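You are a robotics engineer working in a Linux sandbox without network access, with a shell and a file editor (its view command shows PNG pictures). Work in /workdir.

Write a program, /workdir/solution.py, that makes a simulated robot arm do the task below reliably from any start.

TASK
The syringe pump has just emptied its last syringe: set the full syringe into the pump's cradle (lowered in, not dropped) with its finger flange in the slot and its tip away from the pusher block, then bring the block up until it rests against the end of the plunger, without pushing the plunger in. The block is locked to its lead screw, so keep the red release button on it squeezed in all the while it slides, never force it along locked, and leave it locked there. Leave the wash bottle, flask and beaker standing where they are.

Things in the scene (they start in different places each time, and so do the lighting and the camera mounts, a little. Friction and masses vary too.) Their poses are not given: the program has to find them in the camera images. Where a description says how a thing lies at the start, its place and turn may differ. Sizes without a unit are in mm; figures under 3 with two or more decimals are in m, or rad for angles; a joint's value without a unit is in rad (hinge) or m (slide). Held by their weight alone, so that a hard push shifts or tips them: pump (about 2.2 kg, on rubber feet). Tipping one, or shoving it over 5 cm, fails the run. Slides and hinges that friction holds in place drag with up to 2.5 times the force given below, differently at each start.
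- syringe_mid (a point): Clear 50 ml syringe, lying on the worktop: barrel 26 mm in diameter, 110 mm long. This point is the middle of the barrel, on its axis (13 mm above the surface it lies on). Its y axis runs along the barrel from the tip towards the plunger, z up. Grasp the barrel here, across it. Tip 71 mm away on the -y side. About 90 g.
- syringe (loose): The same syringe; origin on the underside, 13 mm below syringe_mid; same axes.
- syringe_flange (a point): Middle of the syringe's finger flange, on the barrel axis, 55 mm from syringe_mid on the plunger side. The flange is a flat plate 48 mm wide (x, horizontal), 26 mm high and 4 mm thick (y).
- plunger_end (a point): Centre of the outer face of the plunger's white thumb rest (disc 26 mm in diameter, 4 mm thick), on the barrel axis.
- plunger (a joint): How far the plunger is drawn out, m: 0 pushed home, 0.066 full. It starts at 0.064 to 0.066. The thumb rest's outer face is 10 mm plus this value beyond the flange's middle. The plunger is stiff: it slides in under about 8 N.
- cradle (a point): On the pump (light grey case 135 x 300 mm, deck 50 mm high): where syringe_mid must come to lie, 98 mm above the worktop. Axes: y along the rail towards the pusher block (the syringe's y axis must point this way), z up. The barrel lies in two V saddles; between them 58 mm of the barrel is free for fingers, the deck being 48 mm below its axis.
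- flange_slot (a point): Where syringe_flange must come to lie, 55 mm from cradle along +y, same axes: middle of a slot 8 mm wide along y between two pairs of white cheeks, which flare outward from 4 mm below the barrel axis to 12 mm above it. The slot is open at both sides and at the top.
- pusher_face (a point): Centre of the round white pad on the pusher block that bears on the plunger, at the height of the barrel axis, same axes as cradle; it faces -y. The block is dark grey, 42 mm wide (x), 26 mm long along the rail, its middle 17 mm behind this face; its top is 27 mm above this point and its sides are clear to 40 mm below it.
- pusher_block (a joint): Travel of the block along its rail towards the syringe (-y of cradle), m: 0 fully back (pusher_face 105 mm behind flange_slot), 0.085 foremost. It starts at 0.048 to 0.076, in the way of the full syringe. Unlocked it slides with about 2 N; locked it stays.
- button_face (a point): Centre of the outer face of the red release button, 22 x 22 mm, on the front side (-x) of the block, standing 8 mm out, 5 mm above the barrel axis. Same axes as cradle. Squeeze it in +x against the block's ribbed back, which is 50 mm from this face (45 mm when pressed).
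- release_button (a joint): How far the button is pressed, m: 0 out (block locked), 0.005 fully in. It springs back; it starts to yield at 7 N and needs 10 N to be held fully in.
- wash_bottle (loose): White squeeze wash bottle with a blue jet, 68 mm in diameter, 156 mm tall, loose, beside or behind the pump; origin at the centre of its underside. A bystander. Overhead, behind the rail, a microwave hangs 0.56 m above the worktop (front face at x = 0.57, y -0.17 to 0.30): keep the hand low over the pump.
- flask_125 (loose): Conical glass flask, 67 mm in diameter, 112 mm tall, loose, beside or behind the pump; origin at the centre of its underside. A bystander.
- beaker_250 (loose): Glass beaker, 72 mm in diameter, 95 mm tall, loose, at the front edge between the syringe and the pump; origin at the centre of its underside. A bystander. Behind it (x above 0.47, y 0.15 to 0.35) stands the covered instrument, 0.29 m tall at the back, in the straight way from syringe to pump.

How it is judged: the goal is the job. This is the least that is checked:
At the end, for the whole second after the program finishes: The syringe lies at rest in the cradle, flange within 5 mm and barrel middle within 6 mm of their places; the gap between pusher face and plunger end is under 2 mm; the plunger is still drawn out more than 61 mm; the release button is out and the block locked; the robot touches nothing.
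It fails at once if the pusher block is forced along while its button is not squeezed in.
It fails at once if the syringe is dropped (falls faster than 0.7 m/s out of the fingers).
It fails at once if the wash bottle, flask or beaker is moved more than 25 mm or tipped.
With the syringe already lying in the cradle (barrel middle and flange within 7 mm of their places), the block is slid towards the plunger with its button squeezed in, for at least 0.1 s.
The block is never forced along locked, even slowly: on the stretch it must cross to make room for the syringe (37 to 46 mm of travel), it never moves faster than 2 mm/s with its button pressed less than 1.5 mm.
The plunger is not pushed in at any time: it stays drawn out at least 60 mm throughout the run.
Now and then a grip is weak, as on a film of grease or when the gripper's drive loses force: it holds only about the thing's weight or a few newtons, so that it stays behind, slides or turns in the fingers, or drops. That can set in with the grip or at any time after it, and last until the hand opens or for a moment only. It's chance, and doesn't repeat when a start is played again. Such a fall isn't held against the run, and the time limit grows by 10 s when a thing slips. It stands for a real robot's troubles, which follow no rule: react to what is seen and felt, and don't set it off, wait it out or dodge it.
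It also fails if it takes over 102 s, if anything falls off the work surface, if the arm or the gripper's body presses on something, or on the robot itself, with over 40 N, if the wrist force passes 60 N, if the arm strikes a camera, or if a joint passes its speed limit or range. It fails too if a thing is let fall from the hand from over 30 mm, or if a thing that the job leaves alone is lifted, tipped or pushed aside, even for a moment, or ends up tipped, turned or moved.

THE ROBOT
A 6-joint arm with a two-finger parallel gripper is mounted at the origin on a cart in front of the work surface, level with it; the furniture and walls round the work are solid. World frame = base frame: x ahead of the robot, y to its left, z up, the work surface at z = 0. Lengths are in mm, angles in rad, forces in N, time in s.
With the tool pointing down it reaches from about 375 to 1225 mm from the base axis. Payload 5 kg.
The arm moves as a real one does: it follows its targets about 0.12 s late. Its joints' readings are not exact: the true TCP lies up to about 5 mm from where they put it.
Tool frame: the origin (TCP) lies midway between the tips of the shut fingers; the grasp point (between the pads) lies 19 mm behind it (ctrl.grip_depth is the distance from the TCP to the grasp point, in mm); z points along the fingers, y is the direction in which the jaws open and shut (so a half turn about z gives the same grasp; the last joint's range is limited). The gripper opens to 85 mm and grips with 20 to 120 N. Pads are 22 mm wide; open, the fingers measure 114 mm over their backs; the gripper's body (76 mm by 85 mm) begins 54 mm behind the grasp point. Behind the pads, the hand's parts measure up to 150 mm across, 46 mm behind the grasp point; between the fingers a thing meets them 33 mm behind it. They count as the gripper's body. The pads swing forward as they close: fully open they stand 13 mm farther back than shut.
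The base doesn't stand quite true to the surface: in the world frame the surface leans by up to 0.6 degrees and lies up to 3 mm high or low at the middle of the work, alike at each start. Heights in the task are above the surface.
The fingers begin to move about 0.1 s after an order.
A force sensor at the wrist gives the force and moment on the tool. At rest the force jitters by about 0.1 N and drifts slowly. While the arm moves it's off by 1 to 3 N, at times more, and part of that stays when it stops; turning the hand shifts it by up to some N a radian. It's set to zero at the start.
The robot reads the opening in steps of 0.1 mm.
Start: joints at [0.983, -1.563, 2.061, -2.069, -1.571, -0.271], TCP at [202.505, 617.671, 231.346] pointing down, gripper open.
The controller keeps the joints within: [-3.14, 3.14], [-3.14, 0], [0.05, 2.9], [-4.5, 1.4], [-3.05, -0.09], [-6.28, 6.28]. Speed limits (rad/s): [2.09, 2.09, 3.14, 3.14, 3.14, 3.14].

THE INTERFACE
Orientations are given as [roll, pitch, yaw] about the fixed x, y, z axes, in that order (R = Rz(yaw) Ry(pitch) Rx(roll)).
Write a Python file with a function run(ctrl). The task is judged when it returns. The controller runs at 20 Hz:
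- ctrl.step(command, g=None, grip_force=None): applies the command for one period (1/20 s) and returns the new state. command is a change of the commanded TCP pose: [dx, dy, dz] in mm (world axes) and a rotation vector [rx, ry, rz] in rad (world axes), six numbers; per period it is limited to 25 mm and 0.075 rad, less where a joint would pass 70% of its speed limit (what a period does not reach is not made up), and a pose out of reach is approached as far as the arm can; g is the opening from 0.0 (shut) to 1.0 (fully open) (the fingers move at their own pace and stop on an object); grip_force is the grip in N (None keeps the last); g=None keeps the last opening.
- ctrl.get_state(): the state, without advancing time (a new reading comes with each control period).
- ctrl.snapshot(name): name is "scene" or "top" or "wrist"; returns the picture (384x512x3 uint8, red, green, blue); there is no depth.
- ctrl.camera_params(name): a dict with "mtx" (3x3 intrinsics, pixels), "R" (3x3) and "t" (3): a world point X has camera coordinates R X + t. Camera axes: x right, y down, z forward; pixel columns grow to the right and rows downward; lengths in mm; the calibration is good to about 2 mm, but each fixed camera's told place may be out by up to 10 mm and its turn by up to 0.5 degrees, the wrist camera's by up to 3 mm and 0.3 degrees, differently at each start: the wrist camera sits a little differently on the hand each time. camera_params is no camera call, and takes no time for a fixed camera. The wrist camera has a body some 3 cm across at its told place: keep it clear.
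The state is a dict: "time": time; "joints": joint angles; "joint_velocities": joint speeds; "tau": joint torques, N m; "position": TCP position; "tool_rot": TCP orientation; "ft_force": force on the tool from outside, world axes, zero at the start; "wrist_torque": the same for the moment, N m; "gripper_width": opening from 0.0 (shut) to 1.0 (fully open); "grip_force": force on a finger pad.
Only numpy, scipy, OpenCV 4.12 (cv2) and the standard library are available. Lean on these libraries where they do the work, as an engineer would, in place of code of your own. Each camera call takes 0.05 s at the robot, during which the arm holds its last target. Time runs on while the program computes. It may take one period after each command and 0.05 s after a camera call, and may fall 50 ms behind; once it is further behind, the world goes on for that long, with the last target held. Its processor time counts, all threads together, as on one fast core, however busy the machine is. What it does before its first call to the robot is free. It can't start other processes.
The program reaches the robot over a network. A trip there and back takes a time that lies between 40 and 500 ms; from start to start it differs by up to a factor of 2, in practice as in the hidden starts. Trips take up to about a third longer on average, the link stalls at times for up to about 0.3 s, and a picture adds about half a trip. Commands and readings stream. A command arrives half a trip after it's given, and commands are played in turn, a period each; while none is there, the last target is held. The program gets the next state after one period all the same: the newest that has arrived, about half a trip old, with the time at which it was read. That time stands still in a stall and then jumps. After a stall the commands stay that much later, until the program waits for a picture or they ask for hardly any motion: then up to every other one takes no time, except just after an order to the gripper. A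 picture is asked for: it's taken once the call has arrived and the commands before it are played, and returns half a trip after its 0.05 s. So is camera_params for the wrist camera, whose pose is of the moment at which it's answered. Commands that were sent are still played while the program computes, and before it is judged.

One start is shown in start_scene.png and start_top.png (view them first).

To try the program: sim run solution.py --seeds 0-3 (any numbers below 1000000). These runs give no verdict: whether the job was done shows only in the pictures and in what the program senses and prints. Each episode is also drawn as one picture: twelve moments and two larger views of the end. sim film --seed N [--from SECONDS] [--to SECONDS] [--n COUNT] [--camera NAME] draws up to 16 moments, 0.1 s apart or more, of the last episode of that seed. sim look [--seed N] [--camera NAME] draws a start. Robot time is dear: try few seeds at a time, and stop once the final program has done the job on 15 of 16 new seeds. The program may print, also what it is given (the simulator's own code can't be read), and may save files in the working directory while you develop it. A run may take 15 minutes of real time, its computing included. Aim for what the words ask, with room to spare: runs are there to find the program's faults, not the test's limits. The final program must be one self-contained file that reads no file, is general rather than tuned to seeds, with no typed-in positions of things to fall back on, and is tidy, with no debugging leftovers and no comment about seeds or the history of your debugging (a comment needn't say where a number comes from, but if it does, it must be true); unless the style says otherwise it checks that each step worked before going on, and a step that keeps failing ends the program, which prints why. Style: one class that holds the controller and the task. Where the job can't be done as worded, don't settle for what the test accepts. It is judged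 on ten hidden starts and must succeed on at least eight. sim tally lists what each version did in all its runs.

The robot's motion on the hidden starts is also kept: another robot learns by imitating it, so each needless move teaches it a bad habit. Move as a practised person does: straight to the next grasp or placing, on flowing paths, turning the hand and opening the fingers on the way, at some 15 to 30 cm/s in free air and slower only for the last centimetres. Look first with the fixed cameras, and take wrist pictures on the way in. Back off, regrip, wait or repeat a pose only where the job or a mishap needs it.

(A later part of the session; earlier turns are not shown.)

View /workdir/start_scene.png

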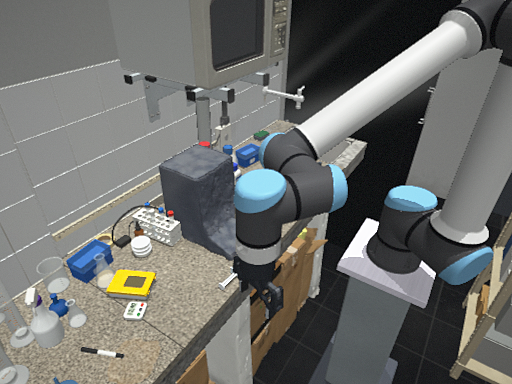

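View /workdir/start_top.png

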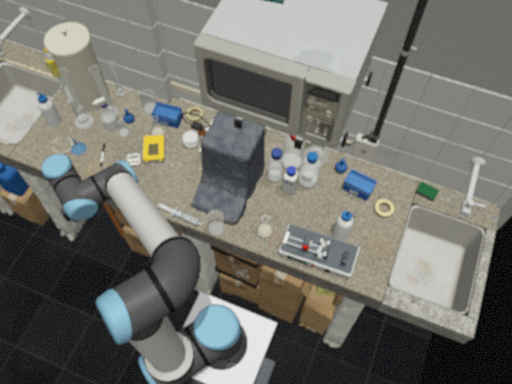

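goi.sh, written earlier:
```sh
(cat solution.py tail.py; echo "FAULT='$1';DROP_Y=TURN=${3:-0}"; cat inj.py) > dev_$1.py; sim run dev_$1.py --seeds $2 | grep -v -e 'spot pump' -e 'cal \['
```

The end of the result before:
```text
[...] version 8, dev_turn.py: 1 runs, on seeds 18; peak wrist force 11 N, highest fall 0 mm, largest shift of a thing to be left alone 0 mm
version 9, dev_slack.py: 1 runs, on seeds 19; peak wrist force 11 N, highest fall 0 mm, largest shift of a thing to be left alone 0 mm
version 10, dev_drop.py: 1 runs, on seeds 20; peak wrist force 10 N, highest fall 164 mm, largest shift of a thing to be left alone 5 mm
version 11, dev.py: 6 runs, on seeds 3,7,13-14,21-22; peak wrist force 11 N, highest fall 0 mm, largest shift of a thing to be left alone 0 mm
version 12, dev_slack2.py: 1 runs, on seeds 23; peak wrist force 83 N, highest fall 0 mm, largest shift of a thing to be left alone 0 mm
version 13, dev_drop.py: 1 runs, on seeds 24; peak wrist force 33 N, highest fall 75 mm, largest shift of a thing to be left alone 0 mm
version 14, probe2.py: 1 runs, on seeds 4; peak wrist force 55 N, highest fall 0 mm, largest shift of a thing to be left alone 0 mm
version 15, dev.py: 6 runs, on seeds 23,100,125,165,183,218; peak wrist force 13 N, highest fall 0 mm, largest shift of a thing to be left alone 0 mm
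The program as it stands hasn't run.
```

```bash
cd /workdir && sed -n 322,516p solution.py; cat inj.py tail.py
```

```bash
cd /workdir && sh goi.sh slack2 25; sh goi.sh drop 24 -130
```

```text
        spot = pixels[a[i]] + share * side[i]
        normal = side[i, ::-1] * (1, -1) / length[i, None]
        column, row = np.round(spot).astype(int).clip(0, IMAGE_SIZE - 1).T
        seen = ((spot > 4) & (spot < IMAGE_SIZE - 5)).all(axis=1) & (covers[part.hidden_by][row, column] == 0)
        found.append([v[seen] for v in (np.full(len(s), name), a[i], b[i], share, spot, normal)])
    return [np.concatenate(v) for v in zip(*found)]


def find_edges(view, channel, spots, normals, reach):
    """Offset along each normal to the steepest fall of the channel, or NaN where there is none."""
    s = np.arange(-reach - 1, reach + 1.1, 0.5)
    lines = spots[:, None] + s[:, None] * normals[:, None]
    tangents = (normals[:, ::-1] * (1, -1))[:, None]
    profile = sum(sample(view, channel, lines + k * tangents) for k in (-1, 0, 1)) / 3
    fall = (profile[:, :-4] + profile[:, 1:-3] - profile[:, 3:-1] - profile[:, 4:]) / 2
    s = s[2:-2]
    best = (fall * (1 - 0.4 * (s / reach) ** 2))[:, 1:-1].argmax(axis=1) + 1
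    before, peak, after = (fall[np.arange(len(best)), best + k] for k in (-1, 0, 1))
    fraction = 0.5 * (before - after) / np.minimum(before - 2 * peak + after, -1e-6)
    return np.where(peak > 0.11, s[best] + 0.5 * fraction.clip(-1, 1), np.nan)


def fit_model(view, model, guess, spread, masks=None, reaches=(8, 5, 3, 2)):
    """Refine a model's parameters, each known to about `spread`, until its outlines lie on the
    picture's edges. Also returns a function giving the share of some parts' outline that does."""
    def points(values):
        return np.vstack([part.points for part in model(values).values()])

    values, spread = np.array(guess, float), np.array(spread, float)
    nudges = np.diag(spread)[spread > 0]
    total = np.zeros(len(nudges))
    for reach in reaches:
        parts = model(values) | masks_only(masks or {})
        names, a, b, share, spots, normals = outline(view, parts)
        channels = np.array([parts[name].channel for name in names.tolist()])
        offsets = np.zeros(len(names))
        for channel in set(channels):
            these = channels == channel
            offsets[these] = find_edges(view, channel, spots[these], normals[these], reach)
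        moved = [project(view, p[a] * (1 - share) + p[b] * share)
                 for p in map(points, values + 1e-3 * np.vstack([0 * spread, nudges]))]
        slopes = np.column_stack([1e3 * ((m - moved[0]) * normals).sum(axis=1) for m in moved[1:]])
        found = ~np.isnan(offsets)
        A = np.vstack([slopes[found], 0.3 * np.eye(len(nudges))])
        wanted = np.r_[offsets[found], -0.3 * total]
        change = least_squares(lambda z: A @ z - wanted, 0 * total, lambda z: A, loss="cauchy",
                               f_scale=reach / 5, max_nfev=12, x_scale="jac").x
        total += change
        values += change @ nudges
    on_edge = np.abs(offsets - slopes @ change) < 0.8

    def support(*prefixes):
        these = np.array([str(name).startswith(prefixes) for name in names], bool)
        return on_edge[these].sum() / max(these.sum(), 6)

    return values, support


# ---------------------------------------------------------------- the robot and its task

class SyringeLoader:
    def __init__(self, ctrl):
        self.ctrl = ctrl
        self.state = ctrl.get_state()
        self.target = self.hand    # the pose last commanded
        self.camera = None         # the wrist camera's matrix, and its R and t from the hand's frame
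        self.pump = None
        self.syringe = None
        self.sighting = 0.0, None  # the syringe in the top camera: score and pose

    # ------------------------------------------------------------ senses

    @property
    def hand(self):
        tool = Rotation.from_euler("xyz", self.state["tool_rot"]).as_matrix()
        return make_pose(self.state["position"], tool @ TOOL_IN_HAND)

    @property
    def opening(self):
        return self.state["gripper_width"] * FULL_OPENING

    @property
    def force(self):
        return np.array(self.state["ft_force"])

    def top_view(self):
        params = self.ctrl.camera_params("top")
        return make_view(self.ctrl.snapshot("top"), params["mtx"], params["R"], params["t"])

    def wrist_view(self):
        """A wrist picture, and the hand as it stands in it."""
        self.hold(2)
        image = self.ctrl.snapshot("wrist")
        self.state = self.ctrl.get_state()
        mtx, R, t = self.camera
        R = R @ rotation(self.hand).T
        return make_view(image, mtx, R, t - R @ self.hand[:3]), hand_model(self.hand, self.opening)

    # ------------------------------------------------------------ motion

    def step(self, pose, opening=None, grip=None):
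        turn = Rotation.from_matrix(rotation(pose) @ rotation(self.target).T).as_rotvec()
        g = None if opening is None else opening / FULL_OPENING
        self.state = self.ctrl.step(np.r_[pose[:3] - self.target[:3], turn], g, grip)
        self.target = np.array(pose[:6])

    def hold(self, periods=1):
        for _ in range(periods):
            self.step(self.target)

    def wait_until(self, done, seconds):
        for _ in range(int(seconds / PERIOD)):
            if done():
                return True
            self.hold()
        return done()

    def move(self, *waypoints, speed=SPEED, end_speed=SPEED, slow_zone=0.0, opening=None, stop_if=None):
        """Follow the waypoints. Returns False if `stop_if` cut the move short."""
        poses = np.array([self.target] + [w[:6] for w in waypoints])
        poses[:, 3] = np.unwrap(poses[:, 3], discont=5.5)
        for pose in plan_path(poses, speed, end_speed, slow_zone):
            self.step(pose, opening)
            opening = None
            if stop_if and stop_if():
                return False
        return True

    def route(self, goal):
        """Waypoints to a goal: over the bystanders, round the instrument, turning on the way."""
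        start = self.target
        if np.linalg.norm(goal[:2] - start[:2]) < 50:
            return [at_height(start, max(start[2], goal[2] - 30)), goal]
        places = [start[:2]]
        for y in sorted(LANE_Y, reverse=bool(goal[1] < start[1])):
            if min(start[1], goal[1]) + 40 < y < max(start[1], goal[1]) - 40:
                straight = start[0] + (goal[0] - start[0]) * (y - start[1]) / (goal[1] - start[1])
                places.append(np.array([min(LANE_X, straight), y]))
        last_leg = places[-1] - goal[:2]
        if goal[2] < clear_height(*goal[:2]) - 30 and np.linalg.norm(last_leg) > 100:
            places.append(goal[:2] + 70 * last_leg / np.linalg.norm(last_leg))
        along = np.cumsum(np.linalg.norm(np.diff([start[:2], *places, goal[:2]], axis=0), axis=1))
        waypoints = []
        for place, share in zip(places, along / along[-1]):
            turn = start[3:6] + share * (goal[3:6] - start[3:6])
            if share > 0 and place[1] in LANE_Y:   # keep the plunger from swinging into the instrument
                turn[0] = np.clip(turn[0], -0.6, 0.6)
            waypoints.append(np.r_[place, clear_height(*place), turn])
        return waypoints + [goal]

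    def pushed(self, limit):
        """A test for whether the force on the hand has changed by `limit` from what it is now."""
        rest = self.force
        return lambda: np.linalg.norm(self.force - rest) > limit

    def back_off(self, rise):
        """Take the hand up from where a touch was felt."""
        self.move(at_height(self.target, self.hand[2] + rise))

    def holds(self, width, tolerance, grip=0.4 * GRIP):
        return abs(self.opening - width) < tolerance and self.state["grip_force"] > grip

    def squeeze(self, width, tolerance):
        """Shut the fingers. True once they press firmly on something of that width."""
        self.step(self.target, 0.0, GRIP)
        self.wait_until(lambda: self.opening < width + tolerance, 1.2)
        return self.wait_until(lambda: self.holds(width, tolerance, 0.7 * GRIP), 0.6)

    def ease_fingers(self, pose, start, end):
        """Change the opening evenly while the hand makes a small shift."""
        origin = self.target
        for share in np.linspace(0, 1, 6)[1:]:
            self.step(origin + share * (pose - origin), start + share * (end - start), GRIP)

    def release(self, opening):
        self.step(self.target, opening)
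        self.hold(3)

    # ------------------------------------------------------------ finding things

    def calibrate_wrist_camera(self):
        """Correct the camera's told place on the hand by where it sees the open fingers."""
        params = self.ctrl.camera_params("wrist")
        R = params["R"] @ rotation(self.hand)
        t = params["R"] @ self.hand[:3] + params["t"]
        view = make_view(self.ctrl.snapshot("wrist"), params["mtx"], R, t)
        shift, support = fit_model(view, lambda v: placed(FINGER_SIDES, np.r_[v, 0, 0, 0]), (0, 0, 0), (2, 2, 2),
                                   reaches=(12, 8, 4, 2))
        trusted = support("") > 0.4 and np.linalg.norm(shift) < 6
        self.camera = (params["mtx"], R, t + R @ shift if trusted else t)

    def spot_pump(self, view):
        (x, y, yaw), score = match_template(view, PUMP_TEMPLATE, BENCH, np.radians(np.arange(-40, 41, 4)), 5.0)
        self.pump = np.array([x, y, CRADLE_Z, yaw, 0, 0, 0])
        self.pump[6] = find_travel(view, self.pump)

# ---- fault injection (development only)
_step=_Log.step
def _inj(s,cmd,g=None,grip_force=None):
    st=s.c.get_state(); w=st['gripper_width']*85; p=st['position']; s.left=getattr(s,'left',None)
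    if s.left is None:
        hit={'stay':23<w<27 and st['grip_force']>20 and cmd[2]>0.1,
             'drop':23<w<27 and p[1]<DROP_Y, 'slack':43<w<45 and np.linalg.norm(cmd[:3])>2.2 and abs(cmd[2])<.1,
             'slack2':43<w<45 and 1.2<np.linalg.norm(cmd[:3]) and cmd[1]<0 and abs(cmd[2])<.1}.get(FAULT)
        if hit: s.left={'stay':8,'drop':3}.get(FAULT,12); g=(w+(4 if w<30 else 7))/85; print('INJECT',FAULT,st['time']); s.own=True
    elif s.left>0:
        s.left-=1
        if g is not None: s.left=0
        elif s.left==0: g=0.0
    return _step(s,cmd,g,grip_force)
_Log.step=_inj
if FAULT=='turn':
    _mv=SyringeLoader.move
    def mv(self,*w,**k):
        if k.get('opening')==46: g=shifted(w[1],z=4)+[0,0,0,0,np.radians(TURN),0]; w=(at_height(g,60),g)
        return _mv(self,*w,**k)
    SyringeLoader.move=mv

# ---- development logging
import pickle as _pk, time as _tm
np.set_printoptions(precision=3,suppress=True,linewidth=170,legacy='1.25')
class _Log:
    def __init__(s,c): s.c=c; s.steps=[]; s.pics=[]; s.fits=[]; s.grip_depth=c.grip_depth; s.params={}
    def step(s,cmd,g=None,grip_force=None):
        st=s.c.step(cmd,g,grip_force); s.steps.append((np.array(cmd),g,st)); return st
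    def get_state(s): return s.c.get_state()
    def camera_params(s,n): s.params[n]=s.c.camera_params(n); return s.params[n]
    def snapshot(s,n):
        im=s.c.snapshot(n); s.pics.append((n,im,s.c.get_state(),len(s.steps))); return im
_run=run; _fit=fit_model
def run(ctrl):
    global fit_model
    L=_Log(ctrl)
    def fit_model(view,model,guess,spread,masks=None,*a,**k):
        v,sup=_fit(view,model,guess,spread,masks,*a,**k)
        L.fits.append(dict(pic=len(L.pics)-1,cam=(view.mtx,view.R,view.t),guess=np.array(guess),v=v,name=model.__name__,parts={k:tuple(p) for k,p in (model(v)|masks_only(masks or {})).items()}))
        return v,sup
    try: _run(L)
    finally:
        L.end=[(n,ctrl.snapshot(n)) for n in ('top',)]
        f=f'd/r_{int(_tm.time()*1000)}.pkl'; print('log',f,'t',ctrl.get_state()['time'])
        _pk.dump(dict(steps=L.steps,pics=L.pics,fits=L.fits,params=L.params,end=L.end),open(f,'wb'))
```

```text
seed 25: ran (32.82 s, 0.43 s of it while the program computed)
  peaks (forces smoothed over 0.04 s; joint_speed as a share of its limit): {'wrist_N': 10.53, 'joint_speed': 0.4}
  printed:
    INJECT slack2 24.1583
    Stopped sliding: the squeeze slackened or the block resists.
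    Done: the block rests against the plunger, which is drawn out 64.5 mm.
    log d/r_1799224763801.pkl t 31.4583
seed 25 drawn, picture: /workdir/pics/film_43_25.png
1 run
seed 24: ran (36.93 s, 1.97 s of it while the program computed)
  peaks (forces smoothed over 0.04 s; joint_speed as a share of its limit): {'wrist_N': 8.39, 'joint_speed': 0.33}
  printed:
    INJECT drop 16.275
    The syringe slipped out of the fingers.
    The syringe slipped out of the fingers.
    The syringe does not lie in its seat.
    The syringe does not lie in its seat.
    Stopped: the syringe does not get into the cradle.
    log d/r_1799224834837.pkl t 35.5833
seed 24 drawn, picture: /workdir/pics/film_44_24.png
1 run
```

View /workdir/pics/film_44_24.png

```bash
cd /workdir && cat show.py trace.py; python3 -c "
import pickle,numpy as np
np.set_printoptions(precision=3,suppress=True,linewidth=170)
L=pickle.load(open('d/r_1799224834837.pkl','rb'))
for i,p in enumerate(L['pics']): print(i,p[0],p[2]['time'],np.array(p[2]['position']),p[2]['gripper_width']*85)
for f in L['fits']: print(f['pic'],f['name'],f['guess'],f['v'])
"
```

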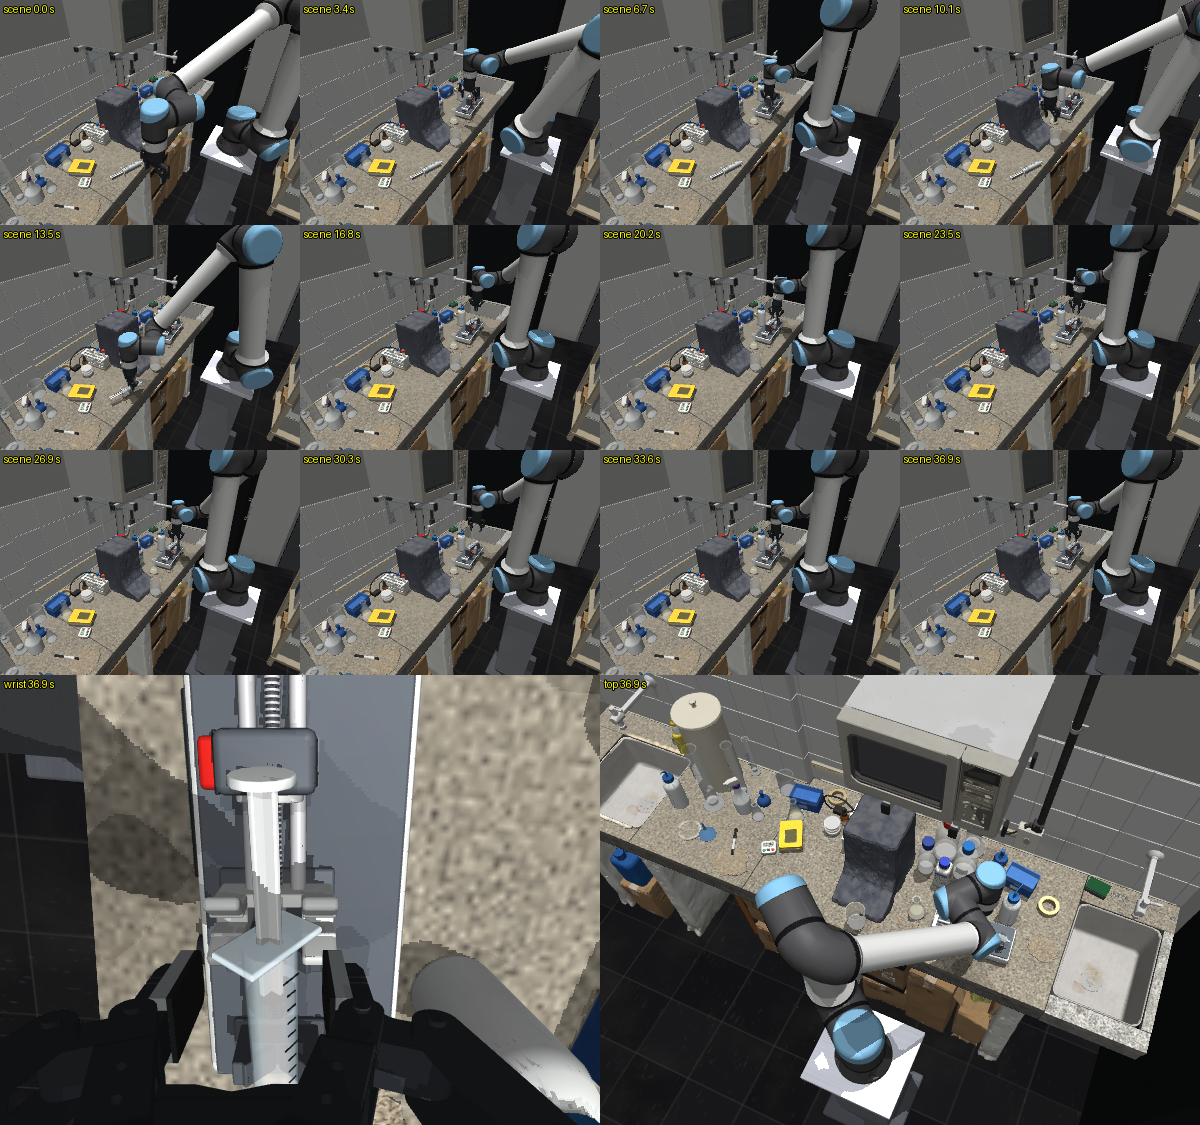

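```text
import sys,pickle,glob
from solution import *
f=sys.argv[1] if len(sys.argv)>1 and sys.argv[1]!='-' else sorted(glob.glob('d/r_*'))[-1]
o=pickle.load(open(f,'rb')); ims={}
sc=2
for F in o['fits']:
    if F['name']=='<lambda>' and F['pic']<2: continue
    im=o['pics'][F['pic']][1]; v=make_view(im,*F['cam']); parts={k:Part(*p) for k,p in F['parts'].items()}
    I=ims.setdefault(F['pic'],cv2.resize(im[...,::-1],None,fx=sc,fy=sc,interpolation=2))
    names,a,b,sh,sp,n=outline(v,parts)
    for k in set(names.tolist()):
        m=names==k; off=find_edges(v,parts[k].channel,sp[m],n[m],2)
        for q,e in zip(sp[m],off): cv2.circle(I,tuple(np.round(((q+.5)*sc-.5)*8).astype(int)),7,(0,200,0) if abs(e)<.8 else (255,0,255),-1,cv2.LINE_AA,3)
L=[i[:,170:-170] for i in ims.values()]
if len(sys.argv)>2: L=[L[int(k)] for k in sys.argv[2].split(',')]
while len(L)%3: L.append(L[0]*0)
cv2.imwrite('a.png',np.vstack([np.hstack(L[i:i+3]) for i in range(0,len(L),3)]))
import sys,pickle,glob,numpy as np
np.set_printoptions(precision=2,suppress=True,linewidth=170)
f=sys.argv[1] if sys.argv[1]!='-' else sorted(glob.glob('d/r_*'))[-1]
o=pickle.load(open(f,'rb')); a,b=float(sys.argv[2]),float(sys.argv[3]); k=int(sys.argv[4]) if len(sys.argv)>4 else 1
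for i,(c,g,s) in enumerate(o['steps']):
    if a<=s['time']<=b and (i%k==0 or g is not None): print(f"{s['time']:.2f}",c[:3],g and round(g*85),s['position'],f"w {s['gripper_width']*85:.1f} gf {s['grip_force']:.1f}",s['ft_force'],s['wrist_torque'])
0 top 0.15 [202.505 617.669 231.341] 85.0099531615925
1 wrist 0.6083 [202.507 617.673 231.346] 85.0099531615925
2 wrist 4.325 [ 505.165 -115.388  194.982] 85.0099531615925
3 wrist 7.4333 [ 513.293 -116.242   81.577] 65.9735362997658
4 top 7.65 [ 513.287 -116.237   81.57 ] 65.9735362997658
5 wrist 11.4667 [423.984 507.969 119.984] 65.9735362997658
6 wrist 18.1083 [ 522.673 -240.183  208.009] 65.9735362997658
7 wrist 22.2917 [ 527.049 -237.169  207.985] 65.9735362997658
8 wrist 25.4917 [ 529.712 -271.68   155.97 ] 24.70374707259953
9 wrist 28.1083 [ 523.727 -192.754  150.751] 45.048009367681495
10 wrist 29.5333 [ 527.677 -249.676  207.985] 65.9735362997658
11 wrist 32.775 [ 528.086 -249.883  155.671] 24.849063231850117
12 wrist 35.3 [ 523.718 -192.665  150.928] 45.048009367681495
1 <lambda> [0 0 0] [-1.88   3.37  -1.276]
2 pump_model [ 547.    -270.      98.       0.175    0.       0.      30.   ] [ 529.561 -275.483   96.309    0.077    0.002    0.006   35.588]
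3 pump_model [ 529.561 -275.483   96.309    0.077    0.002    0.006   16.   ] [ 529.383 -271.703   96.058    0.076    0.002    0.006   20.532]
5 syringe_model [436.    479.5    13.     -0.401   0.      0.     65.   ] [434.566 479.958  15.058  -0.416   0.02    0.017  65.   ]
6 syringe_model [ 527.151 -252.159   13.       0.02     0.       0.      65.   ] [ 526.334 -252.476   35.185   -0.028   -0.001    0.169   65.   ]
6 syringe_model [ 522.651 -243.159   13.       0.055    0.       0.      65.   ] [ 521.693 -238.274   42.731    0.041    0.136    0.041   65.   ]
6 syringe_model [ 525.651 -234.159   43.       0.055    0.       0.      65.   ] [ 526.842 -229.805   93.71     0.084   -0.002    0.472   65.   ]
6 syringe_model [ 525.651 -234.159   73.       0.055    0.       0.      65.   ] [ 526.421 -227.486   98.831    0.067    0.274    0.802   65.   ]
7 syringe_model [ 524.02  -247.706   13.       0.102    0.       0.      65.   ] [ 527.129 -252.699   84.939    0.112   -0.338    0.076   65.   ]
7 syringe_model [ 521.02  -243.206   13.       0.067    0.       0.      65.   ] [ 526.91  -237.619   97.755    0.095    0.       0.602   65.   ]
7 syringe_model [ 524.02  -237.206   43.       0.067    0.       0.      65.   ] [ 525.883 -228.308   98.336    0.075    0.267    0.807   65.   ]
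8 syringe_model [ 528.847 -259.728  163.995    0.076    0.002    0.814   65.   ] [ 528.742 -258.408  165.026    0.081    0.006    0.821   65.   ]
8 pump_model [ 529.383 -271.703   96.058    0.076    0.002    0.006   20.532] [ 529.421 -272.545   95.74     0.076    0.002    0.006   20.532]
8 pump_model [ 527.383 -249.703   96.058    0.129    0.002    0.006   20.532] [ 527.774 -250.343   95.524    0.077    0.004    0.007   20.532]
9 pump_model [ 527.774 -250.343   95.524    0.077    0.004    0.007   42.   ] [ 527.693 -249.799   95.769    0.076    0.004    0.007   42.181]
9 syringe_model [ 527.731 -250.298   95.767    0.076    0.004    0.007   65.   ] [ 526.979 -249.149   99.05     0.1      0.002    0.005   65.   ]
9 syringe_model [ 527.921 -252.791   95.757    0.076    0.004    0.007   65.   ] [ 526.97  -249.304   98.786    0.1      0.001    0.004   65.   ]
9 syringe_model [ 527.541 -247.805   95.776    0.076    0.004    0.007   65.   ] [ 526.968 -247.829  100.601    0.102   -0.021    0.208   65.   ]
10 syringe_model [ 526.193 -248.299   95.769    0.076    0.       0.      65.   ] [ 526.904 -249.509   95.873    0.097   -0.122    0.004   65.   ]
10 syringe_model [ 515.693 -168.799   13.       0.076    0.       0.      65.   ] [ 519.407 -170.635   15.356    0.099   -0.002   -0.128   65.   ]
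10 syringe_model [ 524.693 -270.799   43.       0.076    0.       0.      65.   ] [ 528.205 -263.517   95.863    0.067    0.369   -0.744   65.   ]
10 syringe_model [ 524.693 -252.799   73.       0.076    0.       0.      65.   ] [ 527.294 -248.954  101.738    0.08     0.187   -0.629   65.   ]
10 syringe_model [ 527.693 -249.799  103.       0.076    0.       0.      65.   ] [ 527.331 -249.806  101.778    0.076    0.204    0.886   65.   ]
10 syringe_model [ 527.693 -249.799   95.769    0.076    0.004    0.007   65.   ] [ 527.412 -248.859  105.196    0.075    0.224    0.836   65.   ]
11 syringe_model [ 528.144 -249.913  163.671    0.076    0.004    0.893   65.   ] [ 527.93  -246.577  167.507    0.082    0.028    0.855   65.   ]
11 pump_model [ 527.693 -249.799   95.769    0.076    0.004    0.007   42.181] [ 527.738 -250.272   95.71     0.076    0.004    0.007   42.181]
12 pump_model [ 527.738 -250.272   95.71     0.076    0.004    0.007   42.   ] [ 527.656 -249.737   95.804    0.076    0.004    0.007   42.152]
12 syringe_model [ 527.694 -250.235   95.802    0.076    0.004    0.007   65.   ] [ 526.95  -248.462   99.85     0.098   -0.002    0.063   65.   ]
12 syringe_model [ 527.885 -252.728   95.793    0.076    0.004    0.007   65.   ] [ 526.959 -248.587   99.675    0.098   -0.004    0.059   65.   ]
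12 syringe_model [ 527.504 -247.743   95.811    0.076    0.004    0.007   65.   ] [ 526.956 -248.53    99.806    0.098   -0.004    0.058   65.   ]
```

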